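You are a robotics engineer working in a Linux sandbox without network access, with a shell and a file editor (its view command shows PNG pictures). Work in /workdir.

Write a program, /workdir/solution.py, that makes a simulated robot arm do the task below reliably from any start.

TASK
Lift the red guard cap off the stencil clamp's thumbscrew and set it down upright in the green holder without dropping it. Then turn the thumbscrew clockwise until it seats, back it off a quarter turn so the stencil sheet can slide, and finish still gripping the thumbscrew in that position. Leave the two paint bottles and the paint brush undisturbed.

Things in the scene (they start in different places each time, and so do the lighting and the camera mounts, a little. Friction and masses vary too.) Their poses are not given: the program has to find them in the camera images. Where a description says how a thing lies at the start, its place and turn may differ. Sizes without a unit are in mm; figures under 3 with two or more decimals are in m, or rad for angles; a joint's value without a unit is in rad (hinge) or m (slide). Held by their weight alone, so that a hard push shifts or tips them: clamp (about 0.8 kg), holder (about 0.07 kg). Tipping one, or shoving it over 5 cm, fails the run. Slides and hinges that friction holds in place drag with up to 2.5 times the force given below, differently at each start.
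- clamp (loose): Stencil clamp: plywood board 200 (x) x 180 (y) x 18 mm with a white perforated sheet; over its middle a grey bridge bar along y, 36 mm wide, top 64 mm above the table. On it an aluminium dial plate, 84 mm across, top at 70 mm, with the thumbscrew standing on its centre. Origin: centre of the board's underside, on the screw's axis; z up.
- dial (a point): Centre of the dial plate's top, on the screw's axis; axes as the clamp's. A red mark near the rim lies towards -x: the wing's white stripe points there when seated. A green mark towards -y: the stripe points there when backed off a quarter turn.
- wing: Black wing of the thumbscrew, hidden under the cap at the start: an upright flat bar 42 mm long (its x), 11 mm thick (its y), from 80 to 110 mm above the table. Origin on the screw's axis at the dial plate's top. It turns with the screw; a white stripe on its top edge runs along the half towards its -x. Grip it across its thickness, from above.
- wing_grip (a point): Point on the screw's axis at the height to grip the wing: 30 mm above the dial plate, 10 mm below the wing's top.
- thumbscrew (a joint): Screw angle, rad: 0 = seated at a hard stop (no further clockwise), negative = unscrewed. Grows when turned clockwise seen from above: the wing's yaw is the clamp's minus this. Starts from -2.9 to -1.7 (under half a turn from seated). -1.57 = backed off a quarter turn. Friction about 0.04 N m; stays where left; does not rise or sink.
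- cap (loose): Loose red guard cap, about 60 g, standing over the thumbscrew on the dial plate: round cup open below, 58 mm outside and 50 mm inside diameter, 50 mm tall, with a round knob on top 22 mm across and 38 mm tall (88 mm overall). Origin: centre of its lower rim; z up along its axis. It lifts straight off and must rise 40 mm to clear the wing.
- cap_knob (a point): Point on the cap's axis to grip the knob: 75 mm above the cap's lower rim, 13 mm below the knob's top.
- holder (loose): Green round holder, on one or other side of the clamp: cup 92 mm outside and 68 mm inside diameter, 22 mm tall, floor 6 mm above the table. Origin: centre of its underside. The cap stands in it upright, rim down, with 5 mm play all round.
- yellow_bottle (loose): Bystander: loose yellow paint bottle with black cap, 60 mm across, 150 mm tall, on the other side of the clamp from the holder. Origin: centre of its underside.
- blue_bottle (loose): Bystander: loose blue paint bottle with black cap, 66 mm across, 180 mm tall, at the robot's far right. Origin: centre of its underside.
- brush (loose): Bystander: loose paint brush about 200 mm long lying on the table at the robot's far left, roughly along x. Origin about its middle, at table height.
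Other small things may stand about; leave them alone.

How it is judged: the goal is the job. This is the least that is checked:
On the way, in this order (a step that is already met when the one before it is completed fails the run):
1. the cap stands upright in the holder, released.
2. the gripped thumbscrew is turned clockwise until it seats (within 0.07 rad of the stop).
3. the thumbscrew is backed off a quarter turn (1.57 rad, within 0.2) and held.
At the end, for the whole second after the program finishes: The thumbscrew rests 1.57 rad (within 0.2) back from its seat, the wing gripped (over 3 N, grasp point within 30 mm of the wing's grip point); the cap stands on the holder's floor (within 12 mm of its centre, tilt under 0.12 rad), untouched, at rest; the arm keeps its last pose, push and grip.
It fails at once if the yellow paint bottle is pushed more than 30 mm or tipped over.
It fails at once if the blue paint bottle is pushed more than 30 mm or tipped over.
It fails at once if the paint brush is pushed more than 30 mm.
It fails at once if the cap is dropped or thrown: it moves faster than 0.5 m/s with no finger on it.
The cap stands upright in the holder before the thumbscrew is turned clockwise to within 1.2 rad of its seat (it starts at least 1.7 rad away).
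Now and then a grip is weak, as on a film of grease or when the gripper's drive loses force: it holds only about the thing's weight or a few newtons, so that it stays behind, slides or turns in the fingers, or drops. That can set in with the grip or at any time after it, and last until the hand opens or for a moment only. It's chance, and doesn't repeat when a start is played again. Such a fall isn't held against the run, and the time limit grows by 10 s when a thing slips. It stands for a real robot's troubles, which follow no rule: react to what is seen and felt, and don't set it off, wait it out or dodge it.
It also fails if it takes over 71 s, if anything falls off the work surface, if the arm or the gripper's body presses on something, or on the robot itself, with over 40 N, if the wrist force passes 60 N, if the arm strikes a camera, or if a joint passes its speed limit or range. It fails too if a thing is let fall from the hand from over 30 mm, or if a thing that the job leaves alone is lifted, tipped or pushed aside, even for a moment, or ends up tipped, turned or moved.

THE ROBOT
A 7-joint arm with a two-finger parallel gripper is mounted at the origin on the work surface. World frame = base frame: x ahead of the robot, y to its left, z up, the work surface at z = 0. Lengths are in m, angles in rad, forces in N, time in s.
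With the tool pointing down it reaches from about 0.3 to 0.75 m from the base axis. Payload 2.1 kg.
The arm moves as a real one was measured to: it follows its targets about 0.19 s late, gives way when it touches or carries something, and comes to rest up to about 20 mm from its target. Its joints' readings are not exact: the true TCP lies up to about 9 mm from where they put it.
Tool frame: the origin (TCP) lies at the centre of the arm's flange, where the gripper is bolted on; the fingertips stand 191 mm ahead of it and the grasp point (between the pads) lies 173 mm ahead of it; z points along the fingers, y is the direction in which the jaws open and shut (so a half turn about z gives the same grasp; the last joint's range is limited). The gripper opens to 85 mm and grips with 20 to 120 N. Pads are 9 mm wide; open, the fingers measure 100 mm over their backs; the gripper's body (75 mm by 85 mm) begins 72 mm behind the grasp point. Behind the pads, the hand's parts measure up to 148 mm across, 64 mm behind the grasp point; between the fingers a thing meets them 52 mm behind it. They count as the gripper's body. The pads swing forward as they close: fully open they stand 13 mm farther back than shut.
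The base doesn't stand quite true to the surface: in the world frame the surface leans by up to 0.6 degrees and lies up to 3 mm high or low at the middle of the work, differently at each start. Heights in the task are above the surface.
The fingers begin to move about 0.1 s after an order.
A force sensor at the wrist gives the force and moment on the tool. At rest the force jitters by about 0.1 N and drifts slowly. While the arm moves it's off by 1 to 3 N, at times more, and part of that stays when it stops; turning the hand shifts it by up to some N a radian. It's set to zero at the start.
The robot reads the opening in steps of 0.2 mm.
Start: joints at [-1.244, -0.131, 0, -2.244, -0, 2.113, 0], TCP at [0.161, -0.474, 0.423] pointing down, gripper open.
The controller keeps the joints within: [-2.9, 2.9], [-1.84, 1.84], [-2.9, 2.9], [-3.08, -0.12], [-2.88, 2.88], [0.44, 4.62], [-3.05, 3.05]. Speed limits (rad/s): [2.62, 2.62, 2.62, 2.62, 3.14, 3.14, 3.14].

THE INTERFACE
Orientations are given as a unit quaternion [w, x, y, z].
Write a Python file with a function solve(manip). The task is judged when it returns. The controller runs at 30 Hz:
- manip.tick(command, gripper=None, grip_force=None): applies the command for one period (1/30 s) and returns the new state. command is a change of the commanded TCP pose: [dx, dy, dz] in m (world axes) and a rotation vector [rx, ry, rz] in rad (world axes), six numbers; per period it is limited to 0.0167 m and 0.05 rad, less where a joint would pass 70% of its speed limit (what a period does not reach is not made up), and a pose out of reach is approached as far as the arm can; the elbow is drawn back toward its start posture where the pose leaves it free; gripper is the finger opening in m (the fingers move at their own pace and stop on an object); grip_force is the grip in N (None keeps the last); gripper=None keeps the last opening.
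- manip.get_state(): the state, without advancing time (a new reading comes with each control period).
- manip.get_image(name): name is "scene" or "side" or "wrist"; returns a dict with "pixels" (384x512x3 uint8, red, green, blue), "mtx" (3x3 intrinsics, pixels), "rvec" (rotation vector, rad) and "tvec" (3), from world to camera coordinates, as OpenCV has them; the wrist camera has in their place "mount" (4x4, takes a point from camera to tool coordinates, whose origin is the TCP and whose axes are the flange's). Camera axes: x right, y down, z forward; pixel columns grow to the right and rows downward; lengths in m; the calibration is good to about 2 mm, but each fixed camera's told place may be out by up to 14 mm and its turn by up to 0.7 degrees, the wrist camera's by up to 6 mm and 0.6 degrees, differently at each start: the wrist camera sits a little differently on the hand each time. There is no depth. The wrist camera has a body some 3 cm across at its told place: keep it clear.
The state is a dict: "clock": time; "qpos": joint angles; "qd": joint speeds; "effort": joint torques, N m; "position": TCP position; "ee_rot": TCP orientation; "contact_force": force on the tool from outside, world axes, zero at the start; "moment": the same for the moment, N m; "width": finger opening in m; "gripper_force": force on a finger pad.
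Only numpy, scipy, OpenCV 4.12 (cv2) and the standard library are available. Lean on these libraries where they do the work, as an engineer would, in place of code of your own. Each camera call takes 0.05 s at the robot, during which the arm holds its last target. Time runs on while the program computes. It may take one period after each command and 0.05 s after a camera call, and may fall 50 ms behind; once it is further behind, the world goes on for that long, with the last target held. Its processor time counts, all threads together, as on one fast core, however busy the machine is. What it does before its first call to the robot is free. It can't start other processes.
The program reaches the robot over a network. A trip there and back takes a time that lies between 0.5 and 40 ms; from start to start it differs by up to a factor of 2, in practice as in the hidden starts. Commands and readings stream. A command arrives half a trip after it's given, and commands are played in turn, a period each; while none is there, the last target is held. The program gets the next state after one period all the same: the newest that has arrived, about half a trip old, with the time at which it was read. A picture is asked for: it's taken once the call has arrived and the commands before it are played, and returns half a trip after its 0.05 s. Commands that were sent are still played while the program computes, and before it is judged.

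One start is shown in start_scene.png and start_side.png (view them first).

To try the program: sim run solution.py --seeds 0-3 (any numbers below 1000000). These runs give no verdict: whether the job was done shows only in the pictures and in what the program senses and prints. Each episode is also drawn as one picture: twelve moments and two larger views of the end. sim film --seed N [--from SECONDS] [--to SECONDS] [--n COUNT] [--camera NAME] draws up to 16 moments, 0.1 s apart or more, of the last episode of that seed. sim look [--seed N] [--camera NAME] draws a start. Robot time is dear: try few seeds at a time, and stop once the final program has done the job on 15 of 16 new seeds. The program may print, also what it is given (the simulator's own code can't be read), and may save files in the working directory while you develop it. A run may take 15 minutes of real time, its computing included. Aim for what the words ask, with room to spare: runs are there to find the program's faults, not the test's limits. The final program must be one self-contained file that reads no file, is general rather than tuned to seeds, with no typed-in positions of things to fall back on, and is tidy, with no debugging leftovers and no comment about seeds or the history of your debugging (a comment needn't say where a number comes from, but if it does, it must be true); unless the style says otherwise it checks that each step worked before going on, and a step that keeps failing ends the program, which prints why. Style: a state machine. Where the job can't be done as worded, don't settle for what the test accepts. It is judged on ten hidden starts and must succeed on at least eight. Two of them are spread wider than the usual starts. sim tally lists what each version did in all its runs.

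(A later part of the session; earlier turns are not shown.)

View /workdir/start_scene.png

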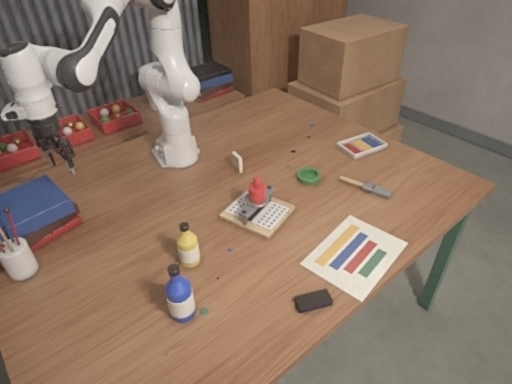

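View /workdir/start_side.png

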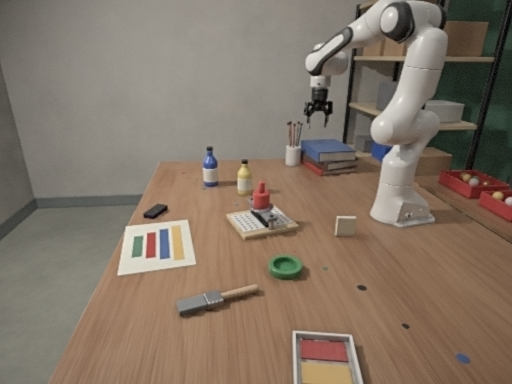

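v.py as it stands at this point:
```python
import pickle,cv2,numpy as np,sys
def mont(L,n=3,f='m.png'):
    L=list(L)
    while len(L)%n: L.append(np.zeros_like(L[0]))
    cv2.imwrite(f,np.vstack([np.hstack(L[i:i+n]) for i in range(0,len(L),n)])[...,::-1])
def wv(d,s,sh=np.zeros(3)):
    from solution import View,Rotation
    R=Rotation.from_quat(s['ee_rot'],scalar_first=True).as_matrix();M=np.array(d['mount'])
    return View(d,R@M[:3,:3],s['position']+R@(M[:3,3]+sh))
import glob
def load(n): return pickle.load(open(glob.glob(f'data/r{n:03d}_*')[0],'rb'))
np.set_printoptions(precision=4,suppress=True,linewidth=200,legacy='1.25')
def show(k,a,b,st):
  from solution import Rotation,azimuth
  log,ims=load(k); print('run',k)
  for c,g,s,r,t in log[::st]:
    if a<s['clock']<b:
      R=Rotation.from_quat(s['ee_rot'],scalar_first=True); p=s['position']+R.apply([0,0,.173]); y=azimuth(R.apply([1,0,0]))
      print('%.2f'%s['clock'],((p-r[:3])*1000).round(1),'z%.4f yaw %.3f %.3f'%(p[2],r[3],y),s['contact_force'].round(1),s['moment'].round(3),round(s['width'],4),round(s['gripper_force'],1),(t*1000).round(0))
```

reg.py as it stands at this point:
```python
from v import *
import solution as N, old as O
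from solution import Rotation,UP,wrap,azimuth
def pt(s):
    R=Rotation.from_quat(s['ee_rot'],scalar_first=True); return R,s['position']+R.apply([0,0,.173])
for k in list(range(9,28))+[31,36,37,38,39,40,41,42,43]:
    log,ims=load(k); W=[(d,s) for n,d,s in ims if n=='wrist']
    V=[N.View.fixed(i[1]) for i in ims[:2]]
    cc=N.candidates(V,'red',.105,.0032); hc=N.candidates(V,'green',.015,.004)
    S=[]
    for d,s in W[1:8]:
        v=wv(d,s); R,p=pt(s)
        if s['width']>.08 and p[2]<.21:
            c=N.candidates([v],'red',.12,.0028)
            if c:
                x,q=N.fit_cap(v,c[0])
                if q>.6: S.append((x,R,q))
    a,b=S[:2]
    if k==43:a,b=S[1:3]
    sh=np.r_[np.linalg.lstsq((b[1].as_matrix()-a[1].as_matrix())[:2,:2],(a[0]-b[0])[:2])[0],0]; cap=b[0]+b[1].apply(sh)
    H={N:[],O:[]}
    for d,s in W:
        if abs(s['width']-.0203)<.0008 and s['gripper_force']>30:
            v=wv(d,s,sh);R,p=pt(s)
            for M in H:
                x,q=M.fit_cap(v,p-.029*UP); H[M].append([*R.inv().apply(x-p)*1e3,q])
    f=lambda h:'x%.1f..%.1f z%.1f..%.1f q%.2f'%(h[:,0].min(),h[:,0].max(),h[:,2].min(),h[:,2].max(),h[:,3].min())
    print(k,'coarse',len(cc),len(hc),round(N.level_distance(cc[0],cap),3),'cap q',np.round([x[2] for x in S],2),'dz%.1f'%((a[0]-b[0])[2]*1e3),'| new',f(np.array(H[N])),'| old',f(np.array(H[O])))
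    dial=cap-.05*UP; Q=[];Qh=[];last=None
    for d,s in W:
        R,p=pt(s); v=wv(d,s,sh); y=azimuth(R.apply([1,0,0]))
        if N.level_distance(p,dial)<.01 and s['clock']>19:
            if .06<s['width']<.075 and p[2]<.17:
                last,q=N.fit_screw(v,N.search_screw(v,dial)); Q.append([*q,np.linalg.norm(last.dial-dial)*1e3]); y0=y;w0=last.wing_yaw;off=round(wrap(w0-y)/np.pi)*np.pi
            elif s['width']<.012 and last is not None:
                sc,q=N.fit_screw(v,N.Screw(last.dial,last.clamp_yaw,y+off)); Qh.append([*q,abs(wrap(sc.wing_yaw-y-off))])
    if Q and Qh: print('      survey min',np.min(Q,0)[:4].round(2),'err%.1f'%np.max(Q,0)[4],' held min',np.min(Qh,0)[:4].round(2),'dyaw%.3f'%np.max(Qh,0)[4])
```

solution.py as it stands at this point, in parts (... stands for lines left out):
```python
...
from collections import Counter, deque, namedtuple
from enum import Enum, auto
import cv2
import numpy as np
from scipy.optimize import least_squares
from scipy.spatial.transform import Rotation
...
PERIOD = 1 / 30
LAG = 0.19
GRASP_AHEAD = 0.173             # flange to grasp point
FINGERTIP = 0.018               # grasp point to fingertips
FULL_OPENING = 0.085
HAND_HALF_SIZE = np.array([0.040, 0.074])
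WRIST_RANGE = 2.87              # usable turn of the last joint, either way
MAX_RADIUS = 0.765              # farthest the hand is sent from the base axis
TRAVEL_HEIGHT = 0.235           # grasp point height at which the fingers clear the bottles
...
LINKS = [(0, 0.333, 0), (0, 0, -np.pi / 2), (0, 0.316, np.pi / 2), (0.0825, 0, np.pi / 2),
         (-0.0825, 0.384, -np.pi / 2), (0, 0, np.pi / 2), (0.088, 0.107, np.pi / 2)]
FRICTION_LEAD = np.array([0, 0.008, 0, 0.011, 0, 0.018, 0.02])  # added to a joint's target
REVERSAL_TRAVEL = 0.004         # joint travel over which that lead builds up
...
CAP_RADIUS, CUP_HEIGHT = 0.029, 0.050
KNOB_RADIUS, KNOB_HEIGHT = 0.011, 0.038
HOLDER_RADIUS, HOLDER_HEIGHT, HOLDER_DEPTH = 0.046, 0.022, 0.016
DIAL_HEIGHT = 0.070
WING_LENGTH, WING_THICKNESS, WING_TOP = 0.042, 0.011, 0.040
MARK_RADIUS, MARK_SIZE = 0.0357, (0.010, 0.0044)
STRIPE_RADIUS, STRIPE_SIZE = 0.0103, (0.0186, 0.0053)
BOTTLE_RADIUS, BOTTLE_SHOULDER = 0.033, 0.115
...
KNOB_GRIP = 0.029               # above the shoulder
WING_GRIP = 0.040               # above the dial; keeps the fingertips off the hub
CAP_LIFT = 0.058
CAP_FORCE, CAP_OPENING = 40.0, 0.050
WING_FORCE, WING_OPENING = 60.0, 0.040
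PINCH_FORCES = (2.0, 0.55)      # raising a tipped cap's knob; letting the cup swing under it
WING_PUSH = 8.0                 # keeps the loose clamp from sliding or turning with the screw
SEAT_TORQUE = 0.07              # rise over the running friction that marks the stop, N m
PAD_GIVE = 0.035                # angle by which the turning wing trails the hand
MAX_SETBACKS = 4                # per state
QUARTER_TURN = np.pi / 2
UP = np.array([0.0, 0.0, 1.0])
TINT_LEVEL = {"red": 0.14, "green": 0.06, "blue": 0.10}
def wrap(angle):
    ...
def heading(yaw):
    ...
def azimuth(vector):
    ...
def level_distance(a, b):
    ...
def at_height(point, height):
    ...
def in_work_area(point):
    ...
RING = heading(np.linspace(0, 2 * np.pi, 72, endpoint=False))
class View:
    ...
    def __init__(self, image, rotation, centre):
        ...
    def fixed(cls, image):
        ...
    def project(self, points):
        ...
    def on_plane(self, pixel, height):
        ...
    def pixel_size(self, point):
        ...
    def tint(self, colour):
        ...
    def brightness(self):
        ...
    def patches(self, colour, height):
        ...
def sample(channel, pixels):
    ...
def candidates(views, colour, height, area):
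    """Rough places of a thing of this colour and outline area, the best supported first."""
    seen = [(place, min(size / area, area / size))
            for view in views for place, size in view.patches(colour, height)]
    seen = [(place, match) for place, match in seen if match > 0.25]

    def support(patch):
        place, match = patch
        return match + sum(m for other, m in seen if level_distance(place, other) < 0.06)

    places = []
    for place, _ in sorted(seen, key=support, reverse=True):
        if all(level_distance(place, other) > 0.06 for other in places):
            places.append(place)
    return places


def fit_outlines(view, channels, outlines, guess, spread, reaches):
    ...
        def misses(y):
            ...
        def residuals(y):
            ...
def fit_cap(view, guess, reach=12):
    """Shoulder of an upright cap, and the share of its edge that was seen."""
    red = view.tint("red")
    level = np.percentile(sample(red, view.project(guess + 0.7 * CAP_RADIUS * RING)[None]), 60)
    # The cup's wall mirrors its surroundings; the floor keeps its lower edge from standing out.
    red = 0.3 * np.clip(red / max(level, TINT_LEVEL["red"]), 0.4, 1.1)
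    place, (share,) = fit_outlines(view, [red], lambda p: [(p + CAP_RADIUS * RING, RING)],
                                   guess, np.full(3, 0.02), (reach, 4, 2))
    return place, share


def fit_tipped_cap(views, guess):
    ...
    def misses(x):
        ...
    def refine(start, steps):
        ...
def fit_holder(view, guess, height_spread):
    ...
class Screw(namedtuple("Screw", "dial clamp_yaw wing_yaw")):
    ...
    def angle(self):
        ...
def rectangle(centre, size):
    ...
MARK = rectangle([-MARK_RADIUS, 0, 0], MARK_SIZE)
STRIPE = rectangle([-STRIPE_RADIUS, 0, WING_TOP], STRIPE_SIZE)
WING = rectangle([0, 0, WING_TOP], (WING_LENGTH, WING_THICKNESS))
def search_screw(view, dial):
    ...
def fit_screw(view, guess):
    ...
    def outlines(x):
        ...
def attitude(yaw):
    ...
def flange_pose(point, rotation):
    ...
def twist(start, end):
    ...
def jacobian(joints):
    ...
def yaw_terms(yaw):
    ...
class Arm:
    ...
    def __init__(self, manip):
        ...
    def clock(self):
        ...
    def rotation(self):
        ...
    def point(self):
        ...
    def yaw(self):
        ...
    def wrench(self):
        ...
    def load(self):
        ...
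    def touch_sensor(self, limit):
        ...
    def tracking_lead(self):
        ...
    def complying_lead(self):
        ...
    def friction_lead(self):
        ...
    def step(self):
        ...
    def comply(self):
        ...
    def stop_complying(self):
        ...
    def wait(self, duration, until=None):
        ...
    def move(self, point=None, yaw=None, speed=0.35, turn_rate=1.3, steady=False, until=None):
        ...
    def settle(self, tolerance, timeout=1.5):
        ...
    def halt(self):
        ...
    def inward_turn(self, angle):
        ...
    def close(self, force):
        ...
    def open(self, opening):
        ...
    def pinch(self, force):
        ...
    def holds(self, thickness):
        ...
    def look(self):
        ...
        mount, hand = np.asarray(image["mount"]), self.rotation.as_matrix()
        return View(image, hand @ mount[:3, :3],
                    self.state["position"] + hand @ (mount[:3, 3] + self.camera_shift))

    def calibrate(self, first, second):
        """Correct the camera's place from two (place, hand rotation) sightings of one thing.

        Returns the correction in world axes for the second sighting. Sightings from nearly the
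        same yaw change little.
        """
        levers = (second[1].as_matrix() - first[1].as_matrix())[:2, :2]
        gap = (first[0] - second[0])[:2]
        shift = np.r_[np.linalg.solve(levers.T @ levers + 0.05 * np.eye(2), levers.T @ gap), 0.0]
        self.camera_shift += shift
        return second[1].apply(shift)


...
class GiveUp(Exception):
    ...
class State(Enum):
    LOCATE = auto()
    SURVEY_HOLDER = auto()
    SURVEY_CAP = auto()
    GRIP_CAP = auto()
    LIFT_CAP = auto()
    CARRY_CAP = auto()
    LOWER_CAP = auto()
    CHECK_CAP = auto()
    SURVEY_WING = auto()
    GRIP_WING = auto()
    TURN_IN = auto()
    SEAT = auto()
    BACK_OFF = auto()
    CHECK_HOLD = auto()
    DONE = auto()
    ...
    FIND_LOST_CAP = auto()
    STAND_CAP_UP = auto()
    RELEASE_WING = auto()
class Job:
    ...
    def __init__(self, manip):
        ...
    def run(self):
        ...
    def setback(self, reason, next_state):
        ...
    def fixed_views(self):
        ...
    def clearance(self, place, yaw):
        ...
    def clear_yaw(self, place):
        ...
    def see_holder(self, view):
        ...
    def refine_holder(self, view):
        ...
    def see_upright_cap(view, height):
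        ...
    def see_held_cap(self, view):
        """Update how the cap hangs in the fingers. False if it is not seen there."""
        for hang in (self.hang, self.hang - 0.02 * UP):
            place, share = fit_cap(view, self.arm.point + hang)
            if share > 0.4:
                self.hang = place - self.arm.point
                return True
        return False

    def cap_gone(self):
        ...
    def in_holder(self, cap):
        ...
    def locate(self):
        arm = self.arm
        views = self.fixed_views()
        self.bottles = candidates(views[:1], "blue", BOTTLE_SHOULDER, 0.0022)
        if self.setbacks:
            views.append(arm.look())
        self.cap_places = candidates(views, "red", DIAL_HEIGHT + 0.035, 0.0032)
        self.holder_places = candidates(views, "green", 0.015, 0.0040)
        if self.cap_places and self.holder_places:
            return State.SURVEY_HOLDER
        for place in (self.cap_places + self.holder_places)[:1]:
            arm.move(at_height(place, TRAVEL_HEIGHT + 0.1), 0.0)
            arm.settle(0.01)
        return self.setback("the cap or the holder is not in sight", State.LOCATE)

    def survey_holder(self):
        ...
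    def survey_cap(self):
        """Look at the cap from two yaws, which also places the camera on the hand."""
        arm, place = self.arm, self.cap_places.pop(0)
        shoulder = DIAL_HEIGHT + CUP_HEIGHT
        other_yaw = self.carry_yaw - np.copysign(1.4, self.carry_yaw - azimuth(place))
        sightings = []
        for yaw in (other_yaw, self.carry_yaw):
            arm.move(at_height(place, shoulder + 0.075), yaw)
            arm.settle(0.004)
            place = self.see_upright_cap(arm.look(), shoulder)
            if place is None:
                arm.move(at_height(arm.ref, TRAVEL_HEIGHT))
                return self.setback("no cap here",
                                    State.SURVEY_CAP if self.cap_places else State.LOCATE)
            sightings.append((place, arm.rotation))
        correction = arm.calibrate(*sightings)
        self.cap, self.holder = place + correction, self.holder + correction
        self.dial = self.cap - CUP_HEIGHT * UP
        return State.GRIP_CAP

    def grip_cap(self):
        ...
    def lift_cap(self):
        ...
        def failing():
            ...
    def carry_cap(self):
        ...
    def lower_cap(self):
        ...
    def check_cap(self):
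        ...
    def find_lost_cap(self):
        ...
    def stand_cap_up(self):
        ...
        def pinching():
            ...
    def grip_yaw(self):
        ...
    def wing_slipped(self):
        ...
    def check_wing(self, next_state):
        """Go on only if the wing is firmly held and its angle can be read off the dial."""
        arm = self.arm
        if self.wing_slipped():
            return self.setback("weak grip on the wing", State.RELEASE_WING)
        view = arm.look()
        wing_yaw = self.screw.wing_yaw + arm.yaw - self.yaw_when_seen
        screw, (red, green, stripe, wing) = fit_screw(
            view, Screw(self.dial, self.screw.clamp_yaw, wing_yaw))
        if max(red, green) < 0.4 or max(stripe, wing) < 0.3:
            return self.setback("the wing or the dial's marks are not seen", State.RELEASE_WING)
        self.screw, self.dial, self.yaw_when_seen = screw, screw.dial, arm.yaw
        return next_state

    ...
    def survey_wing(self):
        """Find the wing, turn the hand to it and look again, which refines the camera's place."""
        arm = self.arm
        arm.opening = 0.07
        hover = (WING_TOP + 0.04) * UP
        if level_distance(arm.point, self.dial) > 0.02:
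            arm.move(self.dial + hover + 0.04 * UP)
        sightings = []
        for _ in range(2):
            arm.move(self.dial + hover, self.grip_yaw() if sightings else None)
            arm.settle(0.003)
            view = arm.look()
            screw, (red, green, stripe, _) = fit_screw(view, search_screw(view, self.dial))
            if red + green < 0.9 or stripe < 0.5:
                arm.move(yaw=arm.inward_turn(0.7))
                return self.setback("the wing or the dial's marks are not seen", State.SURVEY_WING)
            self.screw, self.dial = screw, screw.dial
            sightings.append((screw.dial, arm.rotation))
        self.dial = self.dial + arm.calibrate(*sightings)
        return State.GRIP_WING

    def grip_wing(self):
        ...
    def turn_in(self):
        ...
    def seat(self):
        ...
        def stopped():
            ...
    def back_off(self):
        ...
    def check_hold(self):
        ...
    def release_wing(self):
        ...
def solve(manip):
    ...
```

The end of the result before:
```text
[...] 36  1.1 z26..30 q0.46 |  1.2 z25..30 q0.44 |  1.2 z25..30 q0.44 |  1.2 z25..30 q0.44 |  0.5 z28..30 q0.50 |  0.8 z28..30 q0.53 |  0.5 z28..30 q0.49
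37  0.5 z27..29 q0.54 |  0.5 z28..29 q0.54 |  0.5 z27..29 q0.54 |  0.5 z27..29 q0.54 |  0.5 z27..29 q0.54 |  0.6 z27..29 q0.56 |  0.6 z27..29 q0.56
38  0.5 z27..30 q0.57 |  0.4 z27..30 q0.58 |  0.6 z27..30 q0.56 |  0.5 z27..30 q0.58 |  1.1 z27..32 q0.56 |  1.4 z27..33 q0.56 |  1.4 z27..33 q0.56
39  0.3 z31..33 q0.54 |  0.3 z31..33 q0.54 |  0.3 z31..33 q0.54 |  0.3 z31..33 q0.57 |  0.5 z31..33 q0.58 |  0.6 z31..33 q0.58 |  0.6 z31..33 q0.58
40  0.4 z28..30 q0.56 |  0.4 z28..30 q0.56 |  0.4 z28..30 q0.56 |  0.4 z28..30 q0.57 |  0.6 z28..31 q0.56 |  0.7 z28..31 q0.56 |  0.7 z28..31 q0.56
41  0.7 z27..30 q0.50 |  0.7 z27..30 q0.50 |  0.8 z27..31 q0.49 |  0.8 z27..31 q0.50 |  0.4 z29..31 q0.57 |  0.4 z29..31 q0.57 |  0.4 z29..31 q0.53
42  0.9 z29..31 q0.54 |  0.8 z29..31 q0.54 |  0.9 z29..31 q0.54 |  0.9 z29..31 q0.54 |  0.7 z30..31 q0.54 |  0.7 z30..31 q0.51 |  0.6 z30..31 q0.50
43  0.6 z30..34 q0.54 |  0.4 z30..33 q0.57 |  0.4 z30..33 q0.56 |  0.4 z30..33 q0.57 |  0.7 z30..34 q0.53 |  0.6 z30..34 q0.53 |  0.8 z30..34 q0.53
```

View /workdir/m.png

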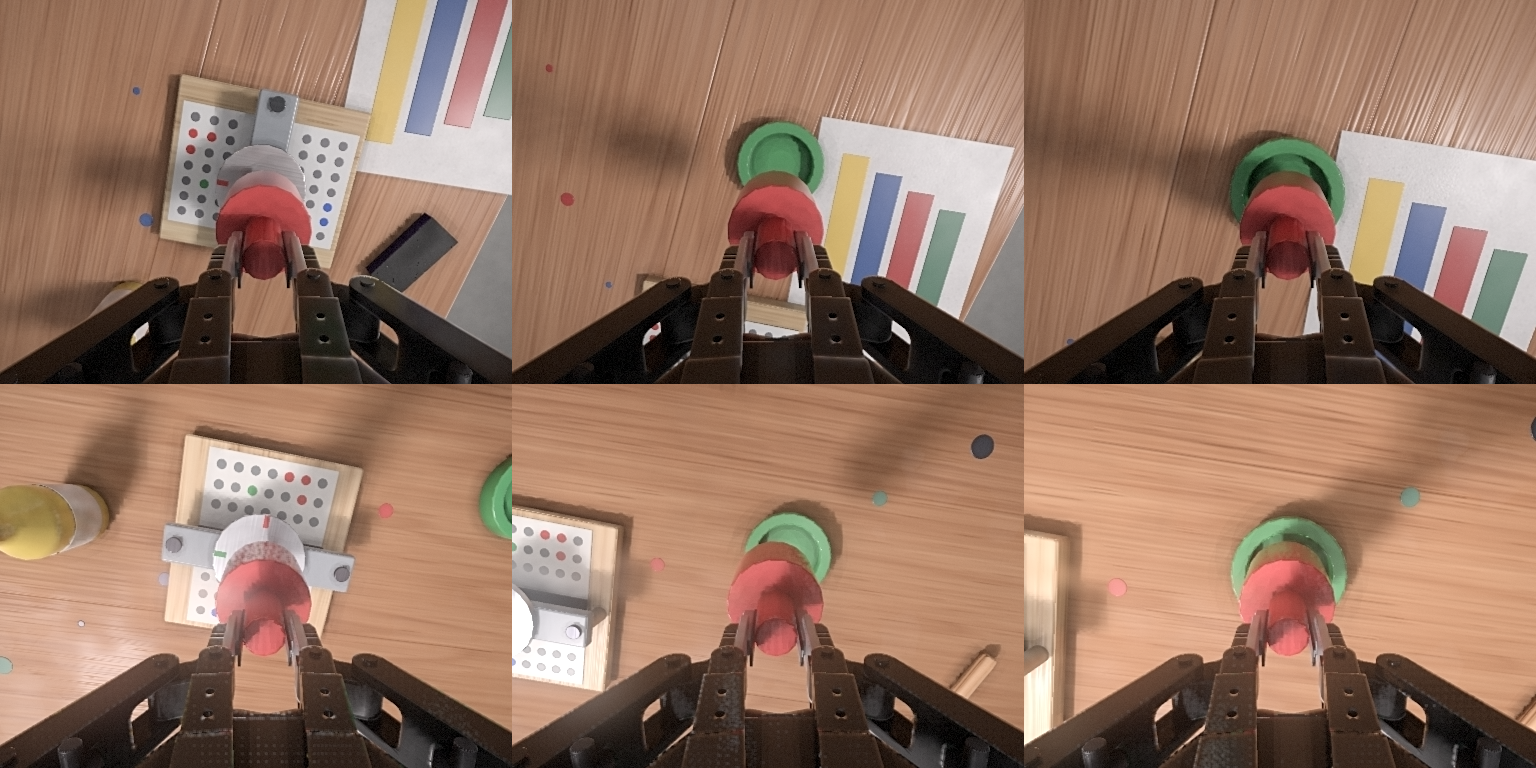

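```bash
cd /workdir; python3 - <<'E'
s=open('solution.py').read()
def rep(a,b):
    global s
    assert s.count(a)==1,a
    s=s.replace(a,b)
rep('''    # The cup's wall mirrors its surroundings; the floor keeps its lower edge from standing out.
    red = 0.3 * np.clip(red / max(level, TINT_LEVEL["red"]), 0.4, 1.1)
''','''    # Negative tint is cut off, or the cup's lower edge would stand out against the green holder.
    red = 0.3 * np.maximum(red, 0) / max(level, TINT_LEVEL["red"])
''')
rep('''        for hang in (self.hang, self.hang - 0.02 * UP):
            place, share = fit_cap(view, self.arm.point + hang)
            if share > 0.4:
''','''        for sag, reach in ((0.0, 6), (0.0, 12), (0.02, 12)):
            place, share = fit_cap(view, self.arm.point + self.hang - sag * UP, reach)
            if share > 0.42:
''')
open('solution.py','w').write(s)
E
cat > reg3.py <<'E'
from v import *
import solution as N
from solution import Rotation,UP,wrap,azimuth
def pt(s):
    R=Rotation.from_quat(s['ee_rot'],scalar_first=True); return R,s['position']+R.apply([0,0,.173])
for k in range(0,44):
  try:
    log,ims=load(k); W=[(d,s) for n,d,s in ims if n=='wrist']
    V=[N.View.fixed(i[1]) for i in ims[:2]]
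    S=[]
    for d,s in W[1:8]:
        v=wv(d,s); R,p=pt(s)
        if s['width']>.08 and p[2]<.21:
            x=N.Job.see_upright_cap(v,.12)
            if x is not None: S.append(x)
    cap=S[0]
    o=[]
    for lv in (.14,.18):
      N.TINT_LEVEL['red']=lv
      o.append([[(round(N.level_distance(p,cap)*1e3),round(a/.0032,2)) for p,a in v.patches('red',.105) if .25<a/.0032<4] for v in V])
      o.append([round(N.level_distance(p,cap)*1e3) for p in N.candidates(V,'red',.105,.0032)])
    N.TINT_LEVEL['red']=.14
    print(k,o[0],'->',o[1],'\n      ',o[2],'->',o[3])
  except Exception as e: print(k,'err',repr(e))
E
python3 reg3.py; python3 reg.py 2>&1 | grep -A1 -E "^[0-9]" | tail -70
```

```text
0 [[(2, 1.3)], [(485, 0.5), (25, 0.92)]] -> [25, 485] 
       [[(3, 1.08)], [(28, 0.76)]] -> [3]
1 [[(36, 1.13)], [(463, 0.74), (34, 1.1)]] -> [34, 463] 
       [[(36, 0.89)], [(455, 0.32), (36, 0.93)]] -> [36, 455]
2 [[(36, 1.13)], [(464, 0.74), (33, 1.1)]] -> [33, 464] 
       [[(35, 0.89)], [(455, 0.32), (35, 0.93)]] -> [35, 455]
3 [[(3, 1.3)], [(486, 0.5), (24, 0.92)]] -> [24, 486] 
       [[(4, 1.08)], [(27, 0.76)]] -> [4]
4 [[(598, 0.27), (11, 1.16)], [(218, 0.74), (55, 0.98)]] -> [55, 218, 598] 
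       [[(10, 0.98)], [(213, 0.31), (61, 0.75)]] -> [10, 213]
5 [[(3, 1.3)], [(486, 0.5), (24, 0.92)]] -> [24, 486] 
       [[(4, 1.08)], [(27, 0.76)]] -> [4]
6 [[(598, 0.27), (11, 1.16)], [(218, 0.74), (55, 0.98)]] -> [55, 218, 598] 
       [[(10, 0.98)], [(213, 0.31), (61, 0.75)]] -> [10, 213]
7 [[(36, 1.13)], [(464, 0.74), (33, 1.1)]] -> [33, 464] 
       [[(36, 0.89)], [(456, 0.32), (36, 0.93)]] -> [36, 456]
8 err IndexError('list index out of range')
9 [[(10, 1.19)], [(401, 0.61), (8, 1.07)]] -> [8, 401] 
       [[(11, 1.01)], [(9, 0.79)]] -> [11]
10 [[(598, 0.27), (11, 1.16)], [(218, 0.74), (55, 0.98)]] -> [55, 218, 598] 
       [[(10, 0.98)], [(213, 0.31), (61, 0.75)]] -> [10, 213]
11 [[(546, 0.29), (25, 1.23)], [(391, 0.68), (39, 0.88), (739, 0.66)]] -> [39, 391, 739, 546] 
       [[(26, 1.0)], [(386, 0.26), (37, 0.56), (737, 0.41)]] -> [26, 737, 386]
12 [[(10, 1.19)], [(402, 0.61), (8, 1.07)]] -> [8, 402] 
       [[(11, 1.01)], [(9, 0.79)]] -> [11]
13 [[(6, 1.17)], [(463, 0.5), (35, 0.9), (787, 0.61)]] -> [35, 787, 463] 
       [[(6, 0.98)], [(34, 0.73), (786, 0.35)]] -> [6, 786]
14 [[(546, 0.29), (25, 1.23)], [(390, 0.68), (39, 0.88), (739, 0.66)]] -> [39, 390, 739, 546] 
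       [[(26, 1.0)], [(386, 0.26), (37, 0.56), (737, 0.41)]] -> [26, 737, 386]
15 [[(598, 0.27), (11, 1.16)], [(218, 0.74), (54, 0.98)]] -> [54, 218, 598] 
       [[(10, 0.98)], [(213, 0.31), (61, 0.75)]] -> [10, 213]
16 [[(26, 1.04)], [(14, 0.95), (638, 0.62)]] -> [26, 638] 
       [[(27, 0.83)], [(12, 0.68)]] -> [27]
17 [[(7, 1.12)], [(360, 0.58), (14, 1.16)]] -> [7, 360] 
       [[(6, 0.88)], [(17, 0.95)]] -> [17]
18 [[(608, 0.25), (11, 1.07)], [(450, 0.52), (74, 0.61)]] -> [11, 74, 450, 608] 
       [[(10, 0.9)], []] -> [10]
19 [[(24, 1.19)], [(475, 0.56), (13, 1.09), (649, 0.69)]] -> [13, 649, 475] 
       [[(24, 1.0)], [(14, 0.89), (648, 0.52)]] -> [24, 648]
20 [[(24, 1.11)], [(380, 0.64), (10, 0.98)]] -> [10, 380] 
       [[(29, 0.86)], [(11, 0.78)]] -> [29]
21 [[(22, 1.06)], [(432, 0.43)]] -> [22, 432] 
       [[(22, 0.8)], []] -> [22]
22 [[(5, 1.2)], [(563, 0.7), (9, 1.1), (595, 0.72)]] -> [9, 595, 563] 
       [[(6, 1.03)], [(9, 0.93), (594, 0.54)]] -> [6, 594]
23 [[(533, 0.27), (19, 1.13)], [(408, 0.46), (28, 0.35), (763, 0.47)]] -> [19, 763, 408, 533] 
       [[(19, 0.97)], []] -> [19]
24 [[(14, 1.24)], [(310, 0.6), (20, 1.05)]] -> [20, 310] 
       [[(15, 0.99)], [(23, 0.88)]] -> [15]
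25 [[(8, 1.21)], [(493, 0.76), (9, 1.03), (661, 0.68)]] -> [9, 493, 661] 
       [[(8, 1.03)], [(6, 0.81), (660, 0.51)]] -> [8, 660]
26 [[(3, 1.29)], [(470, 0.97), (40, 1.04)]] -> [40, 470] 
       [[(3, 1.13)], [(460, 0.45), (42, 0.87)]] -> [3, 460]
27 [[(8, 1.05)], [(513, 0.8), (12, 1.19), (758, 0.66)]] -> [8, 513, 758] 
       [[(8, 0.84)], [(506, 0.38), (8, 0.99), (761, 0.32)]] -> [8, 506, 761]
28 [[(7, 1.12)], [(360, 0.58), (14, 1.16)]] -> [7, 360] 
       [[(6, 0.88)], [(17, 0.95)]] -> [17]
29 [[(608, 0.25), (11, 1.07)], [(451, 0.52), (74, 0.61)]] -> [11, 74, 451, 608] 
       [[(10, 0.9)], []] -> [10]
30 [[(7, 1.12)], [(360, 0.58), (14, 1.16)]] -> [7, 360] 
       [[(6, 0.88)], [(17, 0.95)]] -> [17]
31 [[(24, 1.19)], [(475, 0.56), (13, 1.09), (649, 0.69)]] -> [13, 649, 475] 
       [[(24, 1.0)], [(14, 0.89), (648, 0.52)]] -> [24, 648]
32 [[(26, 1.04)], [(14, 0.95), (638, 0.62)]] -> [26, 638] 
       [[(27, 0.83)], [(12, 0.68)]] -> [27]
33 [[(24, 1.11)], [(380, 0.64), (10, 0.98)]] -> [10, 380] 
       [[(28, 0.86)], [(11, 0.78)]] -> [28]
34 [[(7, 1.12)], [(360, 0.58), (14, 1.16)]] -> [7, 360] 
       [[(6, 0.88)], [(17, 0.95)]] -> [17]
35 [[(26, 1.04)], [(14, 0.95), (638, 0.62)]] -> [26, 638] 
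       [[(27, 0.83)], [(12, 0.68)]] -> [27]
36 [[(22, 1.06)], [(432, 0.43)]] -> [22, 432] 
       [[(22, 0.8)], []] -> [22]
37 [[(7, 1.12)], [(360, 0.58), (14, 1.16)]] -> [7, 360] 
       [[(6, 0.88)], [(17, 0.95)]] -> [17]
38 [[(5, 1.2)], [(563, 0.7), (9, 1.1), (595, 0.72)]] -> [9, 595, 563] 
       [[(6, 1.03)], [(9, 0.93), (594, 0.54)]] -> [6, 594]
39 [[(26, 1.04)], [(14, 0.95), (638, 0.62)]] -> [26, 638] 
       [[(27, 0.83)], [(12, 0.68)]] -> [27]
40 [[(10, 1.18)], [(418, 0.32), (42, 0.89)]] -> [42, 418] 
       [[(10, 0.93)], [(40, 0.64)]] -> [10]
41 [[(25, 1.13)], [(447, 0.51), (22, 1.03)]] -> [22, 447] 
       [[(23, 0.97)], [(23, 0.83)]] -> [23]
42 [[(2, 1.07)], [(501, 0.82), (5, 1.15)]] -> [2, 501] 
       [[(2, 0.92)], [(497, 0.42), (6, 0.95)]] -> [6, 497]
43 [[(526, 0.25), (11, 1.19)], [(383, 0.82), (22, 0.52), (742, 0.66)]] -> [11, 383, 742, 526] 
       [[(10, 1.02)], [(740, 0.48)]] -> [10, 740]
9 coarse 2 1 0.006 cap q [1.   0.97] dz-0.1 | new x-0.9..-0.4 z29.5..31.1 q0.58 | old x-0.7..-0.4 z29.7..30.2 q0.57
      survey min [0.92 0.58 1.   0.42] err1.9  held min [0.69 0.65 0.92 0.5 ] dyaw0.038
10 coarse 3 1 0.059 cap q [1.   0.97] dz1.0 | new x-0.5..-0.1 z29.0..30.5 q0.54 | old x-0.5..-0.3 z28.9..30.2 q0.51
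      survey min [0.81 0.85 1.   0.73] err1.1  held min [0.   0.85 0.58 0.35] dyaw0.029
11 coarse 4 1 0.04 cap q [0.92 0.97] dz0.8 | new x-1.4..-0.8 z28.6..31.8 q0.56 | old x-1.5..-1.2 z28.2..28.9 q0.54
      survey min [0.85 0.88 1.   0.35] err0.9  held min [0.   0.69 1.   0.58] dyaw0.010
12 coarse 2 1 0.006 cap q [0.99 0.97] dz-0.6 | new x-0.2..0.3 z30.1..31.5 q0.53 | old x-0.7..0.2 z27.9..30.2 q0.53
      survey min [0.96 0.62 0.85 0.42] err1.9  held min [0.77 0.69 0.85 0.54] dyaw0.054
13 coarse 3 1 0.037 cap q [0.99 0.99] dz-0.3 | new x-0.8..-0.4 z27.6..28.6 q0.53 | old x-0.8..-0.6 z26.9..28.2 q0.60
      survey min [0.85 0.85 0.69 0.69] err1.3  held min [0.54 0.73 0.85 0.54] dyaw0.025
14 coarse 4 1 0.04 cap q [0.92 0.99] dz1.4 | new x0.2..0.8 z29.4..31.8 q0.53 | old x-0.0..0.7 z28.8..30.7 q0.50
      survey min [0.85 0.85 0.85 0.38] err0.5  held min [0.   0.69 1.   0.58] dyaw0.019
15 coarse 3 1 0.059 cap q [1.   0.97] dz0.4 | new x0.2..0.5 z29.7..30.7 q0.62 | old x-0.0..0.3 z29.3..30.5 q0.56
      survey min [0.85 0.92 0.85 0.69] err0.6  held min [0.   0.81 0.92 0.58] dyaw0.041
16 coarse 2 1 0.029 cap q [1.   0.92] dz-2.0 | new x0.1..0.1 z31.5..31.5 q0.67 | old x0.1..0.1 z31.5..31.5 q0.67
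17 coarse 2 1 0.006 cap q [0.94 0.97] dz0.1 | new x-0.2..-0.2 z28.5..28.5 q0.61 | old x-0.2..-0.2 z28.5..28.5 q0.61
18 coarse 4 2 0.014 cap q [1.   0.99] dz-1.1 | new x-0.2..-0.2 z27.8..27.8 q0.61 | old x-0.3..-0.1 z27.5..28.1 q0.58
19 coarse 3 1 0.013 cap q [0.9 1. ] dz1.0 | new x0.1..0.1 z31.1..31.1 q0.60 | old x0.1..0.1 z31.0..31.0 q0.58
20 coarse 2 1 0.01 cap q [0.97 1.  ] dz-1.7 | new x-2.1..-1.0 z24.8..28.1 q0.51 | old x-2.1..-1.0 z24.7..28.0 q0.67
      survey min [1.   0.69 0.69 0.73] err1.8  held min [0.   0.69 0.77 0.35] dyaw0.049
21 coarse 2 1 0.018 cap q [0.99 0.97] dz0.2 | new x-0.6..-0.2 z30.2..31.6 q0.60 | old x-0.9..-0.2 z29.6..31.6 q0.57
      survey min [0.81 0.96 0.85 0.46] err1.0  held min [0.65 0.69 0.88 0.62] dyaw0.031
22 coarse 3 1 0.009 cap q [0.99 1.  ] dz-0.8 | new x-0.1..0.3 z28.3..29.4 q0.62 | old x-0.1..0.3 z28.1..29.4 q0.61
      survey min [1.   0.85 0.69 0.85] err1.0  held min [0.85 0.81 1.   0.69] dyaw0.023
23 coarse 4 1 0.013 cap q [0.96 0.92] dz0.8 | new x-0.3..0.1 z29.1..30.7 q0.61 | old x-0.3..0.3 z29.4..30.2 q0.57
      survey min [0.85 0.85 0.96 0.69] err1.9  held min [0.   0.81 0.69 0.38] dyaw0.020
24 coarse 2 1 0.024 cap q [0.99 0.96] dz-0.8 | new x-1.5..-0.9 z28.3..29.4 q0.56 | old x-1.5..-0.8 z28.3..29.5 q0.57
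      survey min [0.77 0.85 0.85 0.5 ] err1.4  held min [0.   0.   0.65 0.27] dyaw0.037
25 coarse 3 1 0.01 cap q [0.99 0.97] dz-0.9 | new x-1.0..-0.6 z29.9..31.0 q0.62 | old x-1.0..-0.6 z30.0..30.9 q0.61
      survey min [0.92 0.73 0.69 0.58] err1.5  held min [0.   0.69 0.85 0.54] dyaw0.038
26 coarse 2 1 0.035 cap q [0.99 1.  ] dz-0.0 | new x-1.6..-1.5 z28.6..29.1 q0.68 | old x-1.8..-1.5 z28.0..29.2 q0.62
      survey min [0.88 0.81 0.69 0.77] err1.9  held min [0.81 0.85 0.69 0.31] dyaw0.062
27 coarse 3 1 0.007 cap q [1.   0.99] dz0.7 | new x0.0..0.2 z28.7..29.5 q0.53 | old x-0.6..0.0 z26.8..29.1 q0.50
      survey min [1.   0.85 0.69 0.65] err1.4  held min [0.96 0.77 0.85 0.58] dyaw0.031
31 coarse 3 1 0.013 cap q [0.92 0.97] dz1.7 | new x-0.7..0.6 z28.7..31.9 q0.57 | old x-0.7..0.6 z28.8..31.9 q0.57
      survey min [0.77 0.88 1.   0.54] err1.8  held min [0.19 0.77 0.85 0.58] dyaw0.059
36 coarse 2 1 0.018 cap q [0.99 0.97] dz0.2 | new x-0.6..-0.1 z28.3..29.7 q0.54 | old x-1.0..-0.1 z26.1..29.7 q0.51
      survey min [0.73 1.   1.   0.42] err1.1  held min [0.58 0.69 1.   0.62] dyaw0.029
37 coarse 2 1 0.006 cap q [0.99 0.99] dz0.4 | new x0.1..0.6 z27.4..29.0 q0.58 | old x0.1..0.6 z27.9..29.2 q0.54
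      survey min [0.69 0.96 0.85 0.58] err1.5  held min [0.85 0.65 0.88 0.65] dyaw0.036
38 coarse 3 1 0.01 cap q [0.99 1.  ] dz-0.1 | new x0.0..1.1 z26.7..31.6 q0.58 | old x0.1..0.5 z26.8..29.5 q0.57
      survey min [1.   0.85 0.69 0.85] err0.8  held min [0.85 0.81 0.85 0.65] dyaw0.025
39 coarse 2 1 0.029 cap q [1.   0.96] dz-1.5 | new x0.3..0.7 z31.4..32.9 q0.60 | old x0.3..0.5 z31.1..32.6 q0.58
      survey min [1.   0.69 0.65 0.42] err1.3  held min [0.85 0.69 0.46 0.62] dyaw0.019
40 coarse 2 1 0.044 cap q [0.96 1.  ] dz-0.4 | new x-0.8..-0.2 z28.4..30.6 q0.57 | old x-0.8..-0.5 z28.5..29.6 q0.56
      survey min [0.96 0.85 0.69 0.54] err1.6  held min [0.73 0.73 0.77 0.5 ] dyaw0.064
41 coarse 2 1 0.022 cap q [0.92 1.  ] dz1.4 | new x-0.6..-0.4 z29.4..30.3 q0.61 | old x-1.1..-0.5 z27.1..30.1 q0.50
      survey min [0.85 0.92 0.69 0.73] err1.0  held min [0.54 0.69 0.85 0.5 ] dyaw0.049
42 coarse 2 1 0.003 cap q [1. 1.] dz-0.5 | new x-0.2..0.3 z29.8..30.7 q0.58 | old x-0.4..0.3 z29.2..30.6 q0.57
Traceback (most recent call last):
```

```bash
cd /workdir; sed -i "s/abs(s\['width'\]-.0203)<.0008 and s\['gripper_force'\]>30/abs(s['width']-.0205)<.002 and s['gripper_force']>20/; s/^for k in .*/for k in eval(sys.argv[1]):/" reg.py
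cat >> reg.py <<'E'
    if len(sys.argv)>2: print(np.round(Q,2),'\n',np.round(Qh,2)); mont([d['pixels'][96:288+40,128:384] for d,s in W[-15:]],5)
E
python3 reg.py "[24,43]" 1
```

View /workdir/m.png

```text
24 coarse 2 1 0.024 cap q [0.99 0.96] dz-0.8 | new x-1.5..-0.9 z28.3..29.4 q0.56 | old x-1.5..-0.8 z28.3..29.5 q0.57
      survey min [0.77 0.85 0.85 0.5 ] err1.4  held min [0.   0.   0.65 0.27] dyaw0.037
[[0.77 0.85 1.   0.54 1.42]
 [0.85 0.92 0.85 0.5  0.81]] 
 [[1.   0.   0.65 0.54 0.02]
 [0.   0.85 0.69 0.65 0.04]
 [0.   0.69 0.69 0.58 0.01]
 [0.85 0.   0.92 0.27 0.01]]
43 coarse 4 1 0.01 cap q [1.   0.99 1.  ] dz0.6 | new x-2.0..-1.8 z30.8..31.1 q0.53 | old x-2.0..-1.7 z30.5..33.1 q0.58
      survey min [0.92 0.42 0.69 0.58] err2.2  held min [0.88 0.12 0.69 0.15] dyaw0.060
[[1.   0.92 0.69 0.65 1.86]
 [1.   0.42 0.69 0.77 2.  ]
 [1.   0.81 0.69 0.62 1.13]
 [1.   0.92 1.   0.81 2.18]
 [0.92 0.69 0.85 0.58 2.03]
 [0.96 0.58 1.   0.85 2.24]
 [1.   0.65 1.   0.85 1.77]
 [0.96 0.81 1.   0.69 2.24]
 [1.   0.69 1.   0.62 2.12]
 [0.96 0.73 1.   0.69 2.08]] 
 [[0.88 0.69 0.69 0.15 0.02]
 [0.96 0.85 1.   0.62 0.03]
 [1.   0.23 0.88 0.54 0.06]
 [0.92 0.12 0.81 0.46 0.03]
 [0.96 0.15 0.92 0.46 0.04]
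 [1.   0.27 0.96 0.46 0.05]]
```

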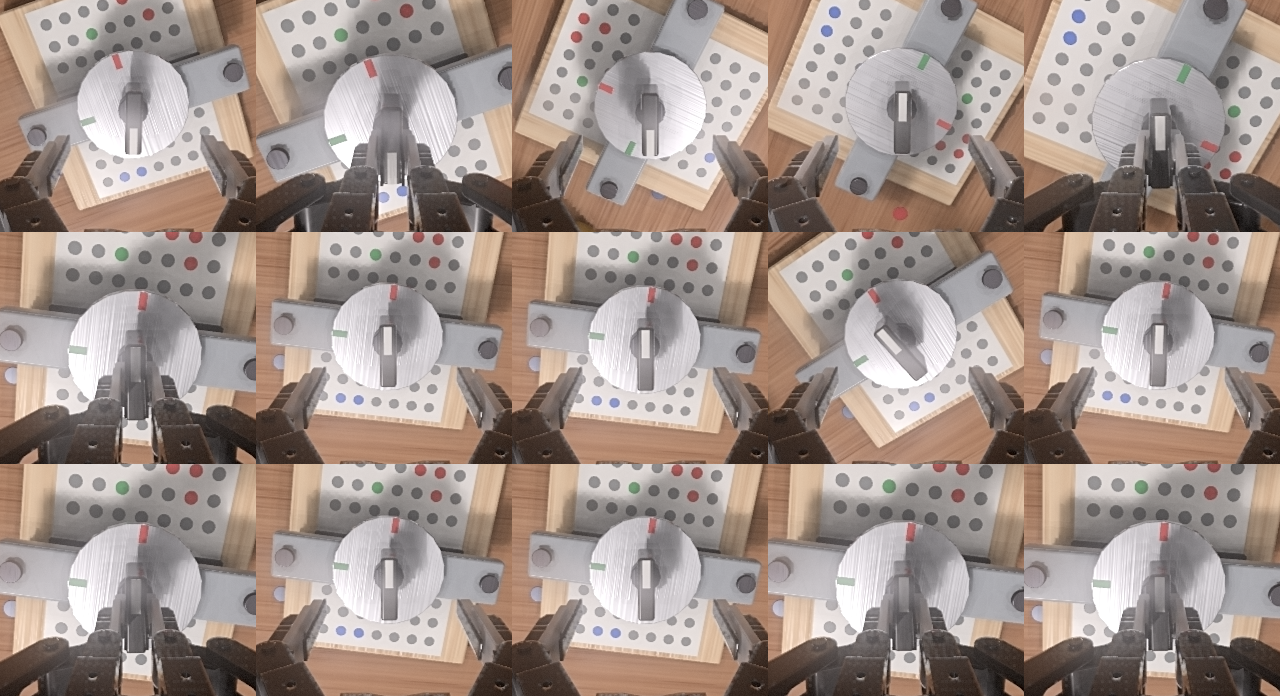

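```bash
cd /workdir; python3 - <<'E'
s=open('solution.py').read()
def rep(a,b):
    global s
    assert s.count(a)==1,a
    s=s.replace(a,b)
rep('''    """Rough places of a thing of this colour and outline area, the best supported first."""
    seen = [(place, min(size / area, area / size))
            for view in views for place, size in view.patches(colour, height)]
    seen = [(place, match) for place, match in seen if match > 0.25]

    def support(patch):
        place, match = patch
        return match + sum(m for other, m in seen if level_distance(place, other) < 0.06)

    places = []
    for place, _ in sorted(seen, key=support, reverse=True):
''','''    """Rough places of a thing of this colour and outline area, the best supported first.

    Where several views agree on a place, it is taken from the earliest of them.
    """
    seen = [(place, min(size / area, area / size), rank)
            for rank, view in enumerate(views) for place, size in view.patches(colour, height)]
    seen = [(place, match, rank) for place, match, rank in seen if match > 0.25]

    def merit(patch):
        place, match, rank = patch
        support = sum(m for other, m, _ in seen if level_distance(place, other) < 0.06)
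        return support, -rank, match

    places = []
    for place, *_ in sorted(seen, key=merit, reverse=True):
''')
rep('''"red", DIAL_HEIGHT + 0.035, 0.0032)''','''"red", DIAL_HEIGHT + 0.035, 0.0036)''')
a=s.index('        other_yaw = self.carry_yaw - np'); b=s.index('        self.dial = self.cap - CUP_HEIGHT * UP')
s=s[:a]+'''        turn = np.copysign(1.4, azimuth(place) - self.carry_yaw)
        sightings = []
        # The third yaw stands in when glare spoils one of the first two.
        for looks, yaw in enumerate(self.carry_yaw + turn * np.array([1, 0, 0.5]), start=1):
            arm.move(at_height(place, shoulder + 0.075), yaw)
            arm.settle(0.004)
            cap = self.see_upright_cap(arm.look(), shoulder)
            if cap is not None:
                place = cap
                sightings.append((cap, arm.rotation))
            if len(sightings) == 2:
                break
            if looks - len(sightings) == 2:
                arm.move(at_height(arm.ref, TRAVEL_HEIGHT))
                return self.setback("no cap here",
                                    State.SURVEY_CAP if self.cap_places else State.LOCATE)
        shift = arm.calibrate(*sightings)
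        self.cap = place + arm.rotation.apply(shift)
        self.holder = self.holder + attitude(self.carry_yaw).apply(shift)
'''+s[b:]
rep('''        Returns the correction in world axes for the second sighting. Sightings from nearly the
        same yaw change little.
''','''        Returns the correction, in tool axes. Sightings from nearly the same yaw change little.
''')
rep("        return second[1].apply(shift)","        return shift")
rep("self.dial + arm.calibrate(*sightings)","self.dial + arm.rotation.apply(arm.calibrate(*sightings))")
rep('''        wing_yaw = self.screw.wing_yaw + arm.yaw - self.yaw_when_seen
        screw, (red, green, stripe, wing) = fit_screw(
            view, Screw(self.dial, self.screw.clamp_yaw, wing_yaw))
        if max(red, green) < 0.4 or max(stripe, wing) < 0.3:
            return self.setback("the wing or the dial's marks are not seen", State.RELEASE_WING)
''','''        expected = Screw(self.dial, self.screw.clamp_yaw,
                         self.screw.wing_yaw + arm.yaw - self.yaw_when_seen)
        screw, (red, green, stripe, wing) = fit_screw(view, expected)
        marks_seen, wing_seen = max(red, green) > 0.4, max(stripe, wing) > 0.3
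        if not (marks_seen or wing_seen):
            return self.setback("neither the wing nor the dial is seen", State.RELEASE_WING)
        if not marks_seen:
            screw = expected._replace(wing_yaw=screw.wing_yaw)
        if not wing_seen:
            screw = screw._replace(wing_yaw=expected.wing_yaw)
''')
rep('''"""Go on only if the wing is firmly held and its angle can be read off the dial."""''',
'''"""Go on only if the wing is firmly held, and read its angle off the dial.

        If glare hides the marks, the clamp is taken to be where it was; if it hides the wing,
        that is taken to have turned with the hand.
        """''')
open('solution.py','w').write(s)
E
sed -i 's/\.0032/.0036/g' reg3.py; python3 reg3.py | grep -v "^  " | sed 's/\[\[.*->/->/' | tr '\n' ' '; echo; cat solution.py trace.py.txt rec.py > dev.py; sim run dev.py --seeds 101,106
```

```text
0 -> [2, 485]  1 -> [36, 463]  2 -> [36, 464]  3 -> [3, 486]  4 -> [11, 218]  5 -> [3, 486]  6 -> [11, 218]  7 -> [36, 464]  8 err IndexError('list index out of range') 9 -> [10, 401]  10 -> [11, 218]  11 -> [25, 391, 739, 546]  12 -> [10, 402]  13 -> [6, 787, 463]  14 -> [25, 390, 739, 546]  15 -> [11, 218]  16 -> [26, 638]  17 -> [7, 360]  18 -> [11, 74, 450]  19 -> [24, 649, 475]  20 -> [24, 380]  21 -> [22, 432]  22 -> [5, 595, 563]  23 -> [19, 763, 408]  24 -> [14, 310]  25 -> [8, 493, 661]  26 -> [3, 470]  27 -> [8, 513, 758]  28 -> [7, 360]  29 -> [11, 74, 451]  30 -> [7, 360]  31 -> [24, 649, 475]  32 -> [26, 638]  33 -> [24, 380]  34 -> [7, 360]  35 -> [26, 638]  36 -> [22, 432]  37 -> [7, 360]  38 -> [5, 595, 563]  39 -> [26, 638]  40 -> [10, 418]  41 -> [25, 447]  42 -> [2, 501]  43 -> [11, 383, 742]  
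seed 101: ran (30.82 s)
  peaks (forces smoothed over 0.04 s; joint_speed as a share of its limit): {'wrist_N': 8.67, 'joint_speed': 0.5}
  printed:
    19.6 s: LOWER_CAP: the cap touched before the holder's floor
      [19.6 lower_cap -> LOWER_CAP] cap-holder [0.0064 0.0019 0.0597]
    23.0 s: LOWER_CAP: the cap touched before the holder's floor
      [23.0 lower_cap -> LOWER_CAP] cap-holder [0.0027 0.0006 0.0606]
    26.4 s: LOWER_CAP: the cap touched before the holder's floor
      [26.4 lower_cap -> LOWER_CAP] cap-holder [0.0016 0.0004 0.062 ]
    29.5 s: giving up in LOWER_CAP: the cap touched before the holder's floor
    data/r044_2385.pkl
seed 106: ran (48.61 s)
  peaks (forces smoothed over 0.04 s; joint_speed as a share of its limit): {'wrist_N': 12.9, 'joint_speed': 0.52}
  printed:
      [19.3 lower_cap -> CHECK_CAP] cap-holder [0.0006 0.0002 0.0313]
      [29.9 grip_wing -> TURN_IN] angle -2.779 clamp -0.013 dial [ 0.5159 -0.0663  0.0715]
    31.0 s: TURN_IN: the wrist needs a second grip
      [31.0 turn_in -> RELEASE_WING] angle -2.779 clamp -0.013 dial [ 0.5159 -0.0663  0.0715]
      [31.7 release_wing -> SURVEY_WING] 
      [39.7 grip_wing -> TURN_IN] angle -1.981 clamp -0.024 dial [ 0.515  -0.0674  0.0716]
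      [42.4 turn_in -> SEAT] angle -0.156 clamp -0.003 dial [ 0.5151 -0.0665  0.0716]
      [44.0 seat -> BACK_OFF] angle -0.015 clamp -0.000 dial [ 0.5152 -0.0663  0.0716]
      [47.1 back_off -> CHECK_HOLD] angle -1.528 clamp -0.019 dial [ 0.5149 -0.0673  0.0716]
    47.3 s: done, thumbscrew held at -1.53 rad
    data/r045_09eb.pkl
seed 101 drawn, picture: /workdir/pics/film_57_101.png
seed 106 drawn, picture: /workdir/pics/film_57_106.png
2 run
```

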